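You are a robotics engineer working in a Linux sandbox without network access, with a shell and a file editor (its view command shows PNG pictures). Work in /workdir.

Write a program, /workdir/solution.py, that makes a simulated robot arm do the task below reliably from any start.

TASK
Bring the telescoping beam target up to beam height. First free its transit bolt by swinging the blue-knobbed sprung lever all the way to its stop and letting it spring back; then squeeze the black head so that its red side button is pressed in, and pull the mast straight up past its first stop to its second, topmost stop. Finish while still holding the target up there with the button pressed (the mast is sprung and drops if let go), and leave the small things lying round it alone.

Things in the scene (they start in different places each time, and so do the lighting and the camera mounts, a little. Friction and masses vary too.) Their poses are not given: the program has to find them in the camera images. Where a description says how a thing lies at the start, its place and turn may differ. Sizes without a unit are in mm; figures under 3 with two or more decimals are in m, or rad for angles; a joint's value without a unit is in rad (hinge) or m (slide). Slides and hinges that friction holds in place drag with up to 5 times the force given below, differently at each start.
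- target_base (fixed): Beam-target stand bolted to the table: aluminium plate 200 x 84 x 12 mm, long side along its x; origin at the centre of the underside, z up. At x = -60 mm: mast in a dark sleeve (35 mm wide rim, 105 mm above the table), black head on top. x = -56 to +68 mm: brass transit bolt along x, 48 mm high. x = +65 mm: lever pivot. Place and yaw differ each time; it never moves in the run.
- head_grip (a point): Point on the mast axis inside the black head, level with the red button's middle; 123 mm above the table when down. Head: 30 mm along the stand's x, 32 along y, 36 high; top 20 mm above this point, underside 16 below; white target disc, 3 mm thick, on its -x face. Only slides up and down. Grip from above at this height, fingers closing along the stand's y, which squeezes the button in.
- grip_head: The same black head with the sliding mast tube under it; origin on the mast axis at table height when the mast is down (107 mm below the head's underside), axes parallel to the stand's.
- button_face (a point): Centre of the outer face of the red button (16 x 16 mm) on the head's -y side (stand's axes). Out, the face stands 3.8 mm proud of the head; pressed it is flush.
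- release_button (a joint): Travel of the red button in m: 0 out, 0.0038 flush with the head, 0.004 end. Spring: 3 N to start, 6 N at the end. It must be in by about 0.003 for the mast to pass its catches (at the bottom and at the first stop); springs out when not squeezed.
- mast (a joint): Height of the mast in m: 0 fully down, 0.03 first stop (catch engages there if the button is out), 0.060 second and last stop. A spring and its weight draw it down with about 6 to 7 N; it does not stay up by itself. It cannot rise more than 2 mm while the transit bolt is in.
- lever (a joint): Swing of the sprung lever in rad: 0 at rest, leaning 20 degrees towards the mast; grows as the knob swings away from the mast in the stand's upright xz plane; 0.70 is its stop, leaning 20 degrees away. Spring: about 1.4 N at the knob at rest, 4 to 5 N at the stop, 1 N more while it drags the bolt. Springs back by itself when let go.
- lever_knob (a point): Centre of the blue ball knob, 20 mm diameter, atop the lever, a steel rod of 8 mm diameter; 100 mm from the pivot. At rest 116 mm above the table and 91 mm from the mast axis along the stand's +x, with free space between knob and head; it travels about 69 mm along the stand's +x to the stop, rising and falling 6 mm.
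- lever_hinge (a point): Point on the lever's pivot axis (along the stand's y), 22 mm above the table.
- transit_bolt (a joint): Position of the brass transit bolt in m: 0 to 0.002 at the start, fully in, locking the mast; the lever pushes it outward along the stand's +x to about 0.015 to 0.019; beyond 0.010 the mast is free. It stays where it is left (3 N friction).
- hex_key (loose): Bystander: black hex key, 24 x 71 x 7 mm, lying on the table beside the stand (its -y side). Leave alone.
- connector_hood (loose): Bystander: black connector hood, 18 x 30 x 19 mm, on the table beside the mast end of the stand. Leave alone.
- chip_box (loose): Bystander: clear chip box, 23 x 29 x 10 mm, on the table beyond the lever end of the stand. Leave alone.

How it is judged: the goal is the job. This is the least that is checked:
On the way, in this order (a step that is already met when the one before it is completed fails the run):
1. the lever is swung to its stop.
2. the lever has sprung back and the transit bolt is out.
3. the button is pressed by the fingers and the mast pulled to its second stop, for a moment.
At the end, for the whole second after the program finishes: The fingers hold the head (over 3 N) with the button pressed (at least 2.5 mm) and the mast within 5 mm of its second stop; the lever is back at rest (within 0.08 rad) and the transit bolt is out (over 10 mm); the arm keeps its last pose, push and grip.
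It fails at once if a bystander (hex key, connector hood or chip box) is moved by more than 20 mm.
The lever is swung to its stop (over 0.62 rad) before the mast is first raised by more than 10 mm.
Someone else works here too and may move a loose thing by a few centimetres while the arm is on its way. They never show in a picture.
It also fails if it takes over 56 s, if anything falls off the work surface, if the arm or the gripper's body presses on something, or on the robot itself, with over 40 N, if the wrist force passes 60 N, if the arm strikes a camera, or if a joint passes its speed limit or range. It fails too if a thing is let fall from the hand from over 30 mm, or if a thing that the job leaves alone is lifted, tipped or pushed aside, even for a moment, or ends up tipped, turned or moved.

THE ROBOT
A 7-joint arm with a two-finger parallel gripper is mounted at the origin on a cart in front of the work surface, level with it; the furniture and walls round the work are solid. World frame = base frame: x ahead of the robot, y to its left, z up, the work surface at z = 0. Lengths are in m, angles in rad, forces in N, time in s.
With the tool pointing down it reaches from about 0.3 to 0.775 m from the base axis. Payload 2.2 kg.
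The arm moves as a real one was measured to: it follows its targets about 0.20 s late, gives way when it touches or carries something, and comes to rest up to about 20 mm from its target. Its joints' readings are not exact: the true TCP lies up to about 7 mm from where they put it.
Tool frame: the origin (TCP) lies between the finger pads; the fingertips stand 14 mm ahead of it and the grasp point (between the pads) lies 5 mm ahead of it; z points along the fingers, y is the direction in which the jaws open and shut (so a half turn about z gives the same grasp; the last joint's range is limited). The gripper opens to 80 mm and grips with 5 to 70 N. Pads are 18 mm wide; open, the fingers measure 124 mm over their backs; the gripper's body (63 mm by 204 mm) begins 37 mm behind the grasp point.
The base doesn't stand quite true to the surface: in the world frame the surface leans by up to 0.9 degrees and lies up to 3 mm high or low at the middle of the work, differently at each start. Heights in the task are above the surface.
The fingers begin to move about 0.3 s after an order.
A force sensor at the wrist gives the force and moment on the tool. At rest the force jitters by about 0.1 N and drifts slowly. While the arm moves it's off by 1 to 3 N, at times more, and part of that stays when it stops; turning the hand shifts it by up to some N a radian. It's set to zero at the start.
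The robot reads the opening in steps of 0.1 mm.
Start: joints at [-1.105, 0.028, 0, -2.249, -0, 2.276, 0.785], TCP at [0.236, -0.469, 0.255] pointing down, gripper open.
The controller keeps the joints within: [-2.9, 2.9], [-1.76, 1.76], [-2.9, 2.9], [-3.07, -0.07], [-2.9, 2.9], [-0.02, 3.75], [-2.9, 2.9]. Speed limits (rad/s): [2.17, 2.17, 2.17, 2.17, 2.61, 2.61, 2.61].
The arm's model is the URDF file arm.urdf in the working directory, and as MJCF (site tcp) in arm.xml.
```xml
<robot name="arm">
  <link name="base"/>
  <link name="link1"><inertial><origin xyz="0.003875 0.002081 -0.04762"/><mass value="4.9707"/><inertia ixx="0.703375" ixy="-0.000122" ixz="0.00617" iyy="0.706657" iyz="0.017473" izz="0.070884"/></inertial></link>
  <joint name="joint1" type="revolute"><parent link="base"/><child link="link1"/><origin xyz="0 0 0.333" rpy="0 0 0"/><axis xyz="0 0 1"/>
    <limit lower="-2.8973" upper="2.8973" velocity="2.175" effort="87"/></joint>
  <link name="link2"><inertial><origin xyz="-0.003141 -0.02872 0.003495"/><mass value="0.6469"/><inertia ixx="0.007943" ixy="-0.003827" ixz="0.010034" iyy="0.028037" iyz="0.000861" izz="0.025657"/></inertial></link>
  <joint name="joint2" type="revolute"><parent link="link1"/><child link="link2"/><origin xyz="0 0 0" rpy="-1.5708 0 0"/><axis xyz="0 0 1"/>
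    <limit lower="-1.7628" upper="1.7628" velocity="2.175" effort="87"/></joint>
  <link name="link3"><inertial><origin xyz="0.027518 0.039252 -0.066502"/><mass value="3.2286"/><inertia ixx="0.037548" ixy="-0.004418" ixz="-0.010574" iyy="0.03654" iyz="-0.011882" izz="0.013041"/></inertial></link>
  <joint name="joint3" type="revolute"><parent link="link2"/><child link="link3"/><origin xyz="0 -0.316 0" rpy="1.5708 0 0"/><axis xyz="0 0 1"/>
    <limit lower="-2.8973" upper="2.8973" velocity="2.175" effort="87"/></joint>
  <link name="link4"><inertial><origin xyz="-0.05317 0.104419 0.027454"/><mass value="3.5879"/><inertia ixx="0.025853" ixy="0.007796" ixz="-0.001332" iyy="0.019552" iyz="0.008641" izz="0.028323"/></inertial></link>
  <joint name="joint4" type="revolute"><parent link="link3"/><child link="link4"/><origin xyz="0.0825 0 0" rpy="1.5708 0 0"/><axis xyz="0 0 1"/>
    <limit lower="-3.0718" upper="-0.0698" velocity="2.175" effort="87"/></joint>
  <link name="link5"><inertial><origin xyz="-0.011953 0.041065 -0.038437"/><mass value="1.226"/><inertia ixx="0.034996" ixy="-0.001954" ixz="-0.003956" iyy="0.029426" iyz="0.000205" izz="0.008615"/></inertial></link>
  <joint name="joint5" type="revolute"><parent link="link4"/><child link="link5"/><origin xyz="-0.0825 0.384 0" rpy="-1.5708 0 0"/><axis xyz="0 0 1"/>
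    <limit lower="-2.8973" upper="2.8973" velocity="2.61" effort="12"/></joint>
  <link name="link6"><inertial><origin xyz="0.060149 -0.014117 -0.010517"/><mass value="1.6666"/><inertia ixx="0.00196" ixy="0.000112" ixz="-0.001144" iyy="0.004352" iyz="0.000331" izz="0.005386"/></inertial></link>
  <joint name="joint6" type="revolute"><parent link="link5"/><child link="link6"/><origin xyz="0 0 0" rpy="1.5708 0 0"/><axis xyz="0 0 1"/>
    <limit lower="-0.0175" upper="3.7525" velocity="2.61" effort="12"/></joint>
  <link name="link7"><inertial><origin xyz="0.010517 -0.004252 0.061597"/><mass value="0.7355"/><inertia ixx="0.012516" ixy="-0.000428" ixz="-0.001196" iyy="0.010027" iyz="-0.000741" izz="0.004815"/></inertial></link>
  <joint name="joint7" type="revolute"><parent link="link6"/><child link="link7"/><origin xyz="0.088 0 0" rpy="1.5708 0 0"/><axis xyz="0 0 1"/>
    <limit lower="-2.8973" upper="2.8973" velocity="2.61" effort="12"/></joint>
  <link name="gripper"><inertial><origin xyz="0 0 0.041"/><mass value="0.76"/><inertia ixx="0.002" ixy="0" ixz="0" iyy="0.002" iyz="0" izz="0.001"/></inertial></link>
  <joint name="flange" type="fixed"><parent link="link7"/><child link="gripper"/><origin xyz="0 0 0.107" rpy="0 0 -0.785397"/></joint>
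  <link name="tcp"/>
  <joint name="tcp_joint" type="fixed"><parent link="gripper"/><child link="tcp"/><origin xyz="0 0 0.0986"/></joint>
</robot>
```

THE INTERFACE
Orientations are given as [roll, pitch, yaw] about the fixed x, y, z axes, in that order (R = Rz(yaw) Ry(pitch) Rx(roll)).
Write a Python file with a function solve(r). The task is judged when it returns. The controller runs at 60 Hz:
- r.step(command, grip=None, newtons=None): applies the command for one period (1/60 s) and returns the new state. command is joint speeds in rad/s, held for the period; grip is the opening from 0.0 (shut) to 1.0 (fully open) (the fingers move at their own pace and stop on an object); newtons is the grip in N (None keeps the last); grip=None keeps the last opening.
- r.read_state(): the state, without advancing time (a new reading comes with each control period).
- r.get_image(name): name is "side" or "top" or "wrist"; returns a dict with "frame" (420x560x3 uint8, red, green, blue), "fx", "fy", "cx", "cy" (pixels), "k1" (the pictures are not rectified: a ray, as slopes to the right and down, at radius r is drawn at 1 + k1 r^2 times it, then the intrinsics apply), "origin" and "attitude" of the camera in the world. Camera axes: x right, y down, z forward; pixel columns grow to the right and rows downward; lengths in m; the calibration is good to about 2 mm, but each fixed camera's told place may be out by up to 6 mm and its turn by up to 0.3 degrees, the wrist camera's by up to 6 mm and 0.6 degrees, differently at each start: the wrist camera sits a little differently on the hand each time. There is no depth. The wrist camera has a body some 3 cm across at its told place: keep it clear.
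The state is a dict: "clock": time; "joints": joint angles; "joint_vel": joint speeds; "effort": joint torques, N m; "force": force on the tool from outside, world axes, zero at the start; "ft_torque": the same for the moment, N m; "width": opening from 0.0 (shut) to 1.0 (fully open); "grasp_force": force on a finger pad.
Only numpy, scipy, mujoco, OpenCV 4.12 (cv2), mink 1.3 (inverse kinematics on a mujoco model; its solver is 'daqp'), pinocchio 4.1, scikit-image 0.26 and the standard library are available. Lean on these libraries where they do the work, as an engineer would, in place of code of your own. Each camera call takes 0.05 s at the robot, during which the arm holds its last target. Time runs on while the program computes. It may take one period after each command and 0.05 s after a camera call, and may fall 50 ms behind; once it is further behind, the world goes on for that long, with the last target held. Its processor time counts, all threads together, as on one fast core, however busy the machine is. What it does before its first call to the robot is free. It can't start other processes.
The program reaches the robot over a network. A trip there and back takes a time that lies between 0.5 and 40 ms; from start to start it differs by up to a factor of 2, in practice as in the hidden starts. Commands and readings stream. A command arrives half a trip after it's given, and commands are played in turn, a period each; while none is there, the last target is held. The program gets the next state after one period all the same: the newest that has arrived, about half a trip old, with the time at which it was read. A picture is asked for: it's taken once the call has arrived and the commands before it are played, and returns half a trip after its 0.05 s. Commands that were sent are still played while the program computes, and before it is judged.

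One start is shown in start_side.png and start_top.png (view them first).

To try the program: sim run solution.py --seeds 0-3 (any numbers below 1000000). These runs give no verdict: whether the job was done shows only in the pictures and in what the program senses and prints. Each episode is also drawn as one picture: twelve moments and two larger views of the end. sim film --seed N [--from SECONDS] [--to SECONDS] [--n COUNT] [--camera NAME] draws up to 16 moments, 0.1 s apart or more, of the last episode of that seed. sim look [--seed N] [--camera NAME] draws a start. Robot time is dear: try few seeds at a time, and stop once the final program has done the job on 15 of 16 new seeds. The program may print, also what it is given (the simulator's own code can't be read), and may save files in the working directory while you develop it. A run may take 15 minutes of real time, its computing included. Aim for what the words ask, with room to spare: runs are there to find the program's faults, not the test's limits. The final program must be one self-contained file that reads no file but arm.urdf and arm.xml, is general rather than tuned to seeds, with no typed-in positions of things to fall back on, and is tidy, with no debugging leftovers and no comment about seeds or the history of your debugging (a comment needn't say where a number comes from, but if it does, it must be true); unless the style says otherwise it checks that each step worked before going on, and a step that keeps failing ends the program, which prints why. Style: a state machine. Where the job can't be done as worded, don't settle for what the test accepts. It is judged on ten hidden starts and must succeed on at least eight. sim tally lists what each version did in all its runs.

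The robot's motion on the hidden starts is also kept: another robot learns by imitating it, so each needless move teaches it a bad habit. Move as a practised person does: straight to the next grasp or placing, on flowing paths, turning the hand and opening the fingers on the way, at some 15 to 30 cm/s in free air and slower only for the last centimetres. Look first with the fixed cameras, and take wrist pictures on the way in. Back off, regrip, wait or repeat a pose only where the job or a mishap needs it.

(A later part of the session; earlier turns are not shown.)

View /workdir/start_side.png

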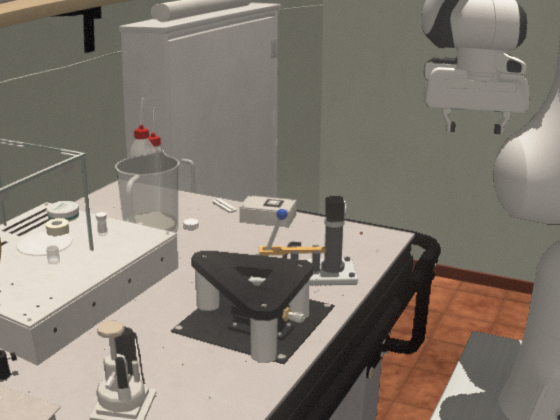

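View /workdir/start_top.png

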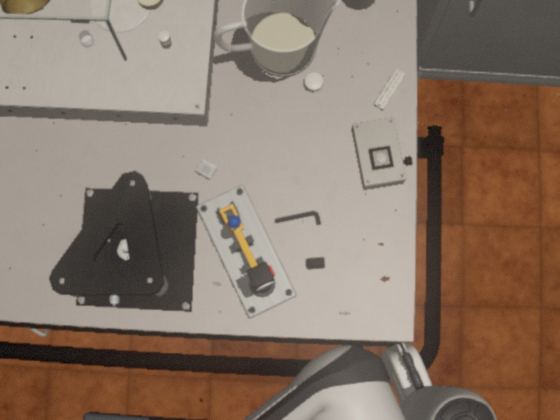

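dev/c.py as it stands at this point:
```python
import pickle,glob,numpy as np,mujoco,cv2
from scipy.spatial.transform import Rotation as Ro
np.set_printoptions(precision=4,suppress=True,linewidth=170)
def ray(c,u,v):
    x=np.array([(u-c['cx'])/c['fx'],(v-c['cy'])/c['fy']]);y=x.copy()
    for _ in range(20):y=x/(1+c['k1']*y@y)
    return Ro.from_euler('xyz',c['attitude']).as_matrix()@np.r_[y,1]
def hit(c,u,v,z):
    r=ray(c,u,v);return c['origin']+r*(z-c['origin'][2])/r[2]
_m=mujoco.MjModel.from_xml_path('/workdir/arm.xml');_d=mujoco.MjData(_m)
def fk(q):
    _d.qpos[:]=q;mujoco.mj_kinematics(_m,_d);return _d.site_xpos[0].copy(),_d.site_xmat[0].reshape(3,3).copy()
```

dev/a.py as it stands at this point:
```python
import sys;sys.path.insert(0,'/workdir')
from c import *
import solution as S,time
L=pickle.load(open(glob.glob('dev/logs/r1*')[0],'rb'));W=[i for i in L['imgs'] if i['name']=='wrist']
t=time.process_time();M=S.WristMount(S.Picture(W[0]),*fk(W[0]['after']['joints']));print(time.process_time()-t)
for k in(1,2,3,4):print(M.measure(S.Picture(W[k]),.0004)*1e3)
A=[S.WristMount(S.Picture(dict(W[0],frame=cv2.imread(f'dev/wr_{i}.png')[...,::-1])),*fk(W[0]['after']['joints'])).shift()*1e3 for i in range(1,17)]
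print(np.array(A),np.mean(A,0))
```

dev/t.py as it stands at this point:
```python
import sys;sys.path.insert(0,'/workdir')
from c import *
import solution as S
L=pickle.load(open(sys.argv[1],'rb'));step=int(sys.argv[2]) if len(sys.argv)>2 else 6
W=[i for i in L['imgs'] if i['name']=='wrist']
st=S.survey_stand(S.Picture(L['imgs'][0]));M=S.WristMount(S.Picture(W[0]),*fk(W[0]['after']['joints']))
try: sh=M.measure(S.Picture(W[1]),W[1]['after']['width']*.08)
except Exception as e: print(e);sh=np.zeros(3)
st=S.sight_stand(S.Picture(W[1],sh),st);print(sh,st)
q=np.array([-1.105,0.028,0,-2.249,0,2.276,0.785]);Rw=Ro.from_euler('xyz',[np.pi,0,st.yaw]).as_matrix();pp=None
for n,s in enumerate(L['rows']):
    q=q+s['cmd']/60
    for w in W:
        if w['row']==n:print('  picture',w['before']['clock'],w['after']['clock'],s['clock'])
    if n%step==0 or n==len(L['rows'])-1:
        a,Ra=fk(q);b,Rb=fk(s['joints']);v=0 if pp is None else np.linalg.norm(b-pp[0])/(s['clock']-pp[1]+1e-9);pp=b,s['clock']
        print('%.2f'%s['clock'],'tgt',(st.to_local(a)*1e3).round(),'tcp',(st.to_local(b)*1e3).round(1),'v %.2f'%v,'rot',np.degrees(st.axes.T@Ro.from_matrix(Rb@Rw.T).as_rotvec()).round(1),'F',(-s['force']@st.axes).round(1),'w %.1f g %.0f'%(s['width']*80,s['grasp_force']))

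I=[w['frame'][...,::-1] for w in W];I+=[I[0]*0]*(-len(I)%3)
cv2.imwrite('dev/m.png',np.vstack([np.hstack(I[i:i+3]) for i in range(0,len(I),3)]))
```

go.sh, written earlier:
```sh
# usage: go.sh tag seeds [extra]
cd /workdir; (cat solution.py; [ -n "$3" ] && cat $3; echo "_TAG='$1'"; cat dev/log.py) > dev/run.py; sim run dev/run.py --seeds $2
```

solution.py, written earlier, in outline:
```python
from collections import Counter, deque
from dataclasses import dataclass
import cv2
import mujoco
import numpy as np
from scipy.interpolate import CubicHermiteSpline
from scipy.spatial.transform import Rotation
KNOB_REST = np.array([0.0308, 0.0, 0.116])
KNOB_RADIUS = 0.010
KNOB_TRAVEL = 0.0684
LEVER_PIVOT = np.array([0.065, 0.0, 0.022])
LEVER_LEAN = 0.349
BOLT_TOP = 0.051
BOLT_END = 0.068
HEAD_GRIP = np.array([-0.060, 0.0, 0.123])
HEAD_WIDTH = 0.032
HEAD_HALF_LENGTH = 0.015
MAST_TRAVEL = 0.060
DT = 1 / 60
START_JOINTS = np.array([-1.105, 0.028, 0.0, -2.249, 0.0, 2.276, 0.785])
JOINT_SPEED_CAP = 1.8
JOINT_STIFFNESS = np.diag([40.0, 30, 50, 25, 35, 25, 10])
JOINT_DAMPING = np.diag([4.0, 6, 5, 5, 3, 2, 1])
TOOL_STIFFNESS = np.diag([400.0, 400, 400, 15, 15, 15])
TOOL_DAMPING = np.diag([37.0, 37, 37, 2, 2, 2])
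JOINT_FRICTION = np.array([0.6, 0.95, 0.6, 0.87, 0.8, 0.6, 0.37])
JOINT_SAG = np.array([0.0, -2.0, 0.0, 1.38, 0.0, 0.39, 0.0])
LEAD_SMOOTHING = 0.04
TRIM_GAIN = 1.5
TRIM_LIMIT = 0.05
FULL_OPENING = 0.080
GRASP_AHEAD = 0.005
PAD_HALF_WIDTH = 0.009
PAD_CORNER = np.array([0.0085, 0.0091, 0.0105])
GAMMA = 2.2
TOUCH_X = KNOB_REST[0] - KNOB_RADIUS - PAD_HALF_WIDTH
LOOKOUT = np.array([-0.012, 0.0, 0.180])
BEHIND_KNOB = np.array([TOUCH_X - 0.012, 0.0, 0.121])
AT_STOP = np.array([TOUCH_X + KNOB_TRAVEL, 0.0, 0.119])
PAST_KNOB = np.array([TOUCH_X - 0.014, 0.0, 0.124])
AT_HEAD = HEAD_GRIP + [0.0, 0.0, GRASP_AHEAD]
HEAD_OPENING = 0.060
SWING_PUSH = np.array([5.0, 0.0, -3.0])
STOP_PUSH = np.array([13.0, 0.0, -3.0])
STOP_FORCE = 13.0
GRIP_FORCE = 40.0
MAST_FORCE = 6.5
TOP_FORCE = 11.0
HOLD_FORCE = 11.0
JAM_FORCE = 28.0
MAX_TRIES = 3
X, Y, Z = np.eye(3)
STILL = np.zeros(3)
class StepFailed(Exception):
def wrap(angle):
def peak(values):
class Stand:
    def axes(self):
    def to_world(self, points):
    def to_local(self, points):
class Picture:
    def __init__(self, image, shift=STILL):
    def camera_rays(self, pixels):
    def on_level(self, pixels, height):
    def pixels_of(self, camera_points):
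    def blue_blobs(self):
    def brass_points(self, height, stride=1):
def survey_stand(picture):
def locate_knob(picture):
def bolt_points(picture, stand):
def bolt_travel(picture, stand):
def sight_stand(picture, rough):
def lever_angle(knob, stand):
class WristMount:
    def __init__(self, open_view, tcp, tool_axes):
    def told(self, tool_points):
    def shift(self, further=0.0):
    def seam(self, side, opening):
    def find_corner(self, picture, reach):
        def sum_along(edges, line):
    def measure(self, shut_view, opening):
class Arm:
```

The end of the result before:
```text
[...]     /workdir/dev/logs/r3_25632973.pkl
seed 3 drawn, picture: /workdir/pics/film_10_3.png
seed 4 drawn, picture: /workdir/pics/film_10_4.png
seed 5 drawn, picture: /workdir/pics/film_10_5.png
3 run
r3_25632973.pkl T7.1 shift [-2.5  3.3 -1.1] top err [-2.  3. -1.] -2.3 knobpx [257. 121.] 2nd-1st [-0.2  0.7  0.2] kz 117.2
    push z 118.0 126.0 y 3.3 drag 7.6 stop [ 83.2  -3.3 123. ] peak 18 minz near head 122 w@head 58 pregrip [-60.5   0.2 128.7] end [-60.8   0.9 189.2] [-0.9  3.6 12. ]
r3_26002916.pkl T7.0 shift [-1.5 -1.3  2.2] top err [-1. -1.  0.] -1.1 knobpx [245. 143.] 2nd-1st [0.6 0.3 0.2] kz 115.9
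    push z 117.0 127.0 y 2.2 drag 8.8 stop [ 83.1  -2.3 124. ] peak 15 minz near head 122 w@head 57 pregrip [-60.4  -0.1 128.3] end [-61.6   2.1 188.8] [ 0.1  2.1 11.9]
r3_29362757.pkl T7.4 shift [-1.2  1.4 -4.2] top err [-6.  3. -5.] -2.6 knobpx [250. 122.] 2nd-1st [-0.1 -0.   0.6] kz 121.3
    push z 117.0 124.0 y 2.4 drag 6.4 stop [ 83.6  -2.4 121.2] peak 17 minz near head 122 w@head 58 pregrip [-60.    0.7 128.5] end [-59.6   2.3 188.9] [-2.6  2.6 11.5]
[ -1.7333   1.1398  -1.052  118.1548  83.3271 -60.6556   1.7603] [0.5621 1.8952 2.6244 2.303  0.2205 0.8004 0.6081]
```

```bash
cd /workdir; for s in $(seq 100 147); do for c in top wrist; do f=$(sim look --seed $s --camera $c | awk '{print $2}'); mv $f dev/L${c}_$s.png; done; done
cat > dev/a.py <<'E'
import sys;sys.path.insert(0,'/workdir')
from c import *
import solution as S
L=pickle.load(open(glob.glob('dev/logs/r1*')[0],'rb'));W=L['imgs'][1];T=L['imgs'][0];out=[];Y=[]
for i in range(100,148):
    im=cv2.imread(f'dev/Ltop_{i}.png');P=S.Picture(dict(T,frame=im[...,::-1]));s=S.survey_stand(P);Y.append(np.r_[s.knob[:2],np.degrees(s.yaw)])
    px=P.pixels_of((s.to_world(np.array([S.KNOB_REST,S.HEAD_GRIP+[0,0,.02]]))-P.origin)@P.axes);c=px.mean(0)
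    for p in px:cv2.circle(im,tuple(p.round().astype(int)),2,(0,255,0),-1)
    a=cv2.resize(cv2.getRectSubPix(im,(120,130),tuple(c)),(180,195))
    im=cv2.imread(f'dev/Lwrist_{i}.png');P=S.Picture(dict(W,frame=im[...,::-1]));M=S.WristMount(P,*fk(W['after']['joints']));p=P.pixels_of([M.ray])[0]
    cv2.circle(im,tuple(p.round().astype(int)),1,(0,255,0),-1)
    out.append(np.hstack([a,cv2.resize(cv2.getRectSubPix(im,(40,97),tuple(p)),(80,195))]))
print(np.min(Y,0),np.max(Y,0))
cv2.imwrite('dev/m.png',np.vstack([np.hstack(out[i:i+8]) for i in range(0,48,8)]))
E
python3 dev/a.py
cat > dev/fault.py <<'E'

_n=Counter()
_sight=Job.sight
def sight(self):
    nxt=_sight(self);_n['s']+=1
    if _n['s']==1: self.stand=Stand(self.stand.knob+self.stand.axes@[0,.03,0],self.stand.yaw)
    return nxt
Job.sight=sight
_chk=Job.check_lever
def check_lever(self):
    nxt=_chk(self);_n['c']+=1
    if _n['c']==1: self.stand=Stand(self.stand.knob+self.stand.axes@[.019,0,0],self.stand.yaw)
    return nxt
Job.check_lever=check_lever
E
bash dev/go.sh f1 6 dev/fault.py; python3 dev/t.py dev/logs/f1* 15 > dev/f1.txt; cat dev/f1.txt; python3 dev/a.py
```

View /workdir/dev/m.png

```text
[  0.4675  -0.3401 -35.1932] [ 0.6341 -0.1613 29.4893]
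seed 6: ran (13.49 s)
  peaks (forces smoothed over 0.04 s; joint_speed as a share of its limit): {'wrist_N': 18.15, 'joint_speed': 0.41}
  printed:
    swing_lever failed, trying again: the lever's stop was not felt
    lever at 0.70 rad under 13 N, bolt out 20 mm
    lever back at -0.01 rad
    reach_head failed, trying again: the fingers have not opened
    lever back at -0.17 rad
    check_lever failed, trying again: the lever has not sprung back
    lever back at -0.17 rad
    check_lever failed, trying again: the lever has not sprung back
    lever back at -0.17 rad
    giving up at check_lever: the lever has not sprung back
    /workdir/dev/logs/f1_27873016.pkl
seed 6 drawn, picture: /workdir/pics/film_11_6.png
1 run
[-0.003  -0.0022  0.0037] Stand(knob=array([ 0.4926, -0.2783,  0.1216]), yaw=0.2855278942734003)
  picture 0.0583 0.125 0.1417
0.14 tgt [-269. -107.  250.] tcp [-269.5 -109.5  244.5] v 0.00 rot [  0.4   0.5 -79.7] F [0.  0.  0.1] w 80.0 g 0
0.39 tgt [-230.  -86.  249.] tcp [-261.6 -106.4  243.1] v 0.03 rot [  0.2   0.2 -76.8] F [1.  0.6 0.2] w 80.0 g 0
0.64 tgt [-173.  -61.  239.] tcp [-216.4  -85.8  238.5] v 0.20 rot [  0.1   0.  -60.9] F [ 0.7 -0.3  0.7] w 64.4 g 0
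0.89 tgt [-104.  -39.  221.] tcp [-154.5  -56.   230.3] v 0.28 rot [  0.1   0.  -38.4] F [-0.  -0.  -0.6] w 39.6 g 0
1.14 tgt [-43. -20. 204.] tcp [-90.8 -25.8 216.9] v 0.29 rot [  0.2   0.3 -16.4] F [-0.2 -0.5 -1.7] w 14.8 g 0
1.39 tgt [ -6.  -7. 183.] tcp [-37.1  -4.8 198.9] v 0.24 rot [ 0.3  0.2 -2.1] F [0.8 0.3 0.7] w 0.4 g 0
  picture 1.575 1.6417 1.6583
1.71 tgt [ -6.   2. 157.] tcp [ -7.4   3.3 169.3] v 0.13 rot [ 0.3  0.1 -1.1] F [ 1.4 -0.6  0.4] w 0.4 g 0
1.96 tgt [ -7.  24. 131.] tcp [ -7.7   7.7 148.1] v 0.09 rot [ 0.  -0.1 -1.2] F [1.7 0.5 0.3] w 0.4 g 0
2.21 tgt [  9.  26. 121.] tcp [ -6.4  28.1 124.9] v 0.12 rot [-0.1 -0.1 -0.1] F [ 1.9 -0.7  1.6] w 0.4 g 0
2.46 tgt [ 41.  25. 119.] tcp [  9.1  32.5 119.1] v 0.07 rot [-0.1 -0.1 -0. ] F [ 1.7  0.2 -0.3] w 0.4 g 0
2.71 tgt [ 75.  26. 117.] tcp [ 41.6  31.8 118.2] v 0.13 rot [-0.1 -0.3  0. ] F [ 1.3 -0.2  0.8] w 0.4 g 0
2.96 tgt [ 94.  26. 118.] tcp [ 74.   33.3 115.4] v 0.13 rot [-0.  -0.4  0.1] F [1.7 0.4 0.5] w 0.4 g 0
3.21 tgt [101.  28. 119.] tcp [ 90.6  32.6 114.7] v 0.07 rot [ 0.1 -0.6  0. ] F [ 0.7 -0.1 -0.6] w 0.4 g 0
3.46 tgt [117.  31. 121.] tcp [ 99.   32.1 115.8] v 0.03 rot [-0.1 -1.   0.1] F [ 1.6 -0.  -0.3] w 0.4 g 0
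3.71 tgt [124.  31. 121.] tcp [113.3  34.9 117.6] v 0.06 rot [-0.3 -1.5  0.3] F [ 1.5 -0.2 -0. ] w 0.4 g 0
3.96 tgt [131.  31. 121.] tcp [120.5  35.  117.4] v 0.03 rot [-0.2 -1.6  0.3] F [ 0.9 -0.1  0.4] w 0.4 g 0
4.21 tgt [122.  32. 141.] tcp [126.2  34.5 117.3] v 0.02 rot [-0.2 -1.7  0.2] F [ 0.8 -0.1  0.2] w 0.4 g 0
4.46 tgt [118.  32. 169.] tcp [121.6  31.9 130.7] v 0.06 rot [-0.3 -0.7 -0. ] F [ 1.3 -0.7  1.2] w 0.4 g 0
4.71 tgt [125.  33. 190.] tcp [120.9  30.2 162.4] v 0.13 rot [-0.6 -0.1 -0.6] F [ 1.9 -0.  -1. ] w 0.4 g 0
4.96 tgt [113.  33. 190.] tcp [125.4  32.7 181.2] v 0.08 rot [-0.5 -0.1 -0.5] F [ 1.1 -0.3 -0.7] w 0.4 g 0
5.21 tgt [ 72.  37. 195.] tcp [113.   31.4 179.7] v 0.05 rot [-0.3 -0.1 -0.3] F [ 0.8 -0.1  0.4] w 0.4 g 0
5.46 tgt [ 26.  37. 200.] tcp [ 71.6  28.6 184.1] v 0.17 rot [-0.2 -0.2 -0.3] F [ 0.9  0.5 -0.4] w 0.4 g 0
5.71 tgt [ -6.  36. 203.] tcp [ 26.4  30.1 191.2] v 0.18 rot [-0.1 -0.1 -0.1] F [ 1.7 -0.3 -0.2] w 0.4 g 0
5.96 tgt [ -3.  33. 202.] tcp [ -2.9  32.6 195.2] v 0.12 rot [-0.   0.1  0.1] F [ 2.2 -0.3 -0.4] w 0.4 g 0
  picture 6.1417 6.2167 6.2333
6.28 tgt [ -2.  24. 190.] tcp [ -5.5  33.1 195.8] v 0.01 rot [-0.   0.1  0.2] F [ 1.2 -0.1 -0.4] w 0.4 g 0
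6.53 tgt [ -3.   5. 156.] tcp [ -6.1  29.9 184.8] v 0.05 rot [0.2 0.2 0.2] F [ 1.8 -0.4 -0.5] w 0.4 g 0
6.78 tgt [  2.  -7. 127.] tcp [ -8.1  13.2 150.6] v 0.15 rot [0.4 0.3 0.2] F [ 1.2 -0.4 -0.8] w 0.4 g 0
7.03 tgt [ 19.  -6. 126.] tcp [ -3.3  -0.  122.1] v 0.13 rot [0.3 0.2 0. ] F [ 2.2 -0.2  0.6] w 0.4 g 0
7.28 tgt [ 52.  -6. 119.] tcp [ 17.5  -1.8 119.5] v 0.08 rot [-0.   0.1  0. ] F [ 9.  -0.8 -8.1] w 0.4 g 4
7.53 tgt [ 84.  -5. 117.] tcp [ 41.5  -2.7 126.2] v 0.10 rot [-0.2  0.5 -0.1] F [ 8.8  0.2 -6.5] w 0.4 g 3
7.78 tgt [ 99.  -5. 119.] tcp [ 70.7  -3.9 126.7] v 0.12 rot [-0.4  0.3 -0.1] F [ 8.7  0.3 -6.5] w 0.4 g 4
8.03 tgt [108.  -2. 120.] tcp [ 82.5  -4.4 124.4] v 0.05 rot [-0.2  0.3 -0.2] F [ 9.3  0.5 -5.7] w 0.4 g 4
  picture 8.2 8.2667 8.2833
8.35 tgt [100.   1. 129.] tcp [ 83.8  -4.5 124.4] v 0.00 rot [ 0.1  0.9 -0.2] F [18.5  0.3 -7.6] w 0.4 g 9
8.60 tgt [ 51.   1. 133.] tcp [ 78.9  -4.5 124.6] v 0.02 rot [-0.3  0.3 -0.2] F [ 3.9 -0.5 -3.8] w 0.4 g 2
8.85 tgt [ 15.   1. 135.] tcp [ 46.9  -3.6 124.2] v 0.13 rot [-0.2  0.1 -0.3] F [ 4.1 -0.3  0.2] w 0.4 g 1
9.10 tgt [-10.   1. 134.] tcp [ 11.7  -2.7 119.8] v 0.14 rot [ 0.1  0.1 -0.3] F [ 2.  -0.2  0.6] w 2.6 g 0
  picture 9.15 9.2167 9.2333
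9.42 tgt [ -8.  -3. 132.] tcp [-11.   -2.  124.6] v 0.07 rot [-0.2 -0.2 -0.1] F [2.5 0.2 0.4] w 32.5 g 0
9.67 tgt [ -7.  -3. 132.] tcp [-10.8  -1.1 125. ] v 0.00 rot [-0.3 -0.2 -0. ] F [ 1.   0.4 -0.1] w 57.0 g 0
9.92 tgt [ 29.  -5. 126.] tcp [ -6.5  -0.4 125.4] v 0.02 rot [-0.1 -0.1  0.1] F [ 3.3 -0.7 -0.3] w 60.0 g 0
10.17 tgt [ 20.  -2. 130.] tcp [ 23.1   1.  125.7] v 0.12 rot [0. 0. 0.] F [-0.6 -0.1 -0.6] w 60.0 g 0
  picture 10.25 10.3167 10.3333
10.48 tgt [ 18.  -2. 130.] tcp [ 22.3  -0.1 125.3] v 0.00 rot [ 0.1  0.  -0.1] F [ 1.4 -0.3 -0.2] w 60.0 g 0
10.73 tgt [ 16.  -2. 129.] tcp [ 21.1  -0.3 124.8] v 0.01 rot [ 0.1  0.1 -0.2] F [1.6 0.1 0.1] w 60.0 g 0
10.98 tgt [ 15.  -2. 129.] tcp [ 19.5  -0.2 123.8] v 0.01 rot [ 0.2  0.2 -0.3] F [ 1.8 -0.2 -0. ] w 60.0 g 0
  picture 11.1833 11.25 11.2667
11.30 tgt [ 14.  -2. 130.] tcp [ 18.4   0.1 123.1] v 0.00 rot [ 0.3  0.2 -0.4] F [ 1.5  0.1 -0.1] w 60.0 g 0
11.55 tgt [ 14.  -1. 130.] tcp [ 18.1   0.1 122.9] v 0.00 rot [ 0.3  0.3 -0.4] F [ 1.3  0.1 -0.3] w 60.0 g 0
11.80 tgt [ 14.  -1. 130.] tcp [ 17.9   0.1 122.7] v 0.00 rot [ 0.3  0.2 -0.4] F [ 1.   0.1 -0.3] w 60.0 g 0
12.05 tgt [ 13.  -1. 131.] tcp [ 17.8  -0.1 122.6] v 0.00 rot [ 0.3  0.1 -0.3] F [ 1.3 -0.1 -0.1] w 60.0 g 0
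12.12 tgt [ 13.  -1. 131.] tcp [ 17.8  -0.2 122.5] v 0.00 rot [ 0.2  0.1 -0.2] F [ 1.6  0.  -0.1] w 60.0 g 0
[  0.4675  -0.3401 -35.1932] [ 0.6341 -0.1613 29.4893]
```

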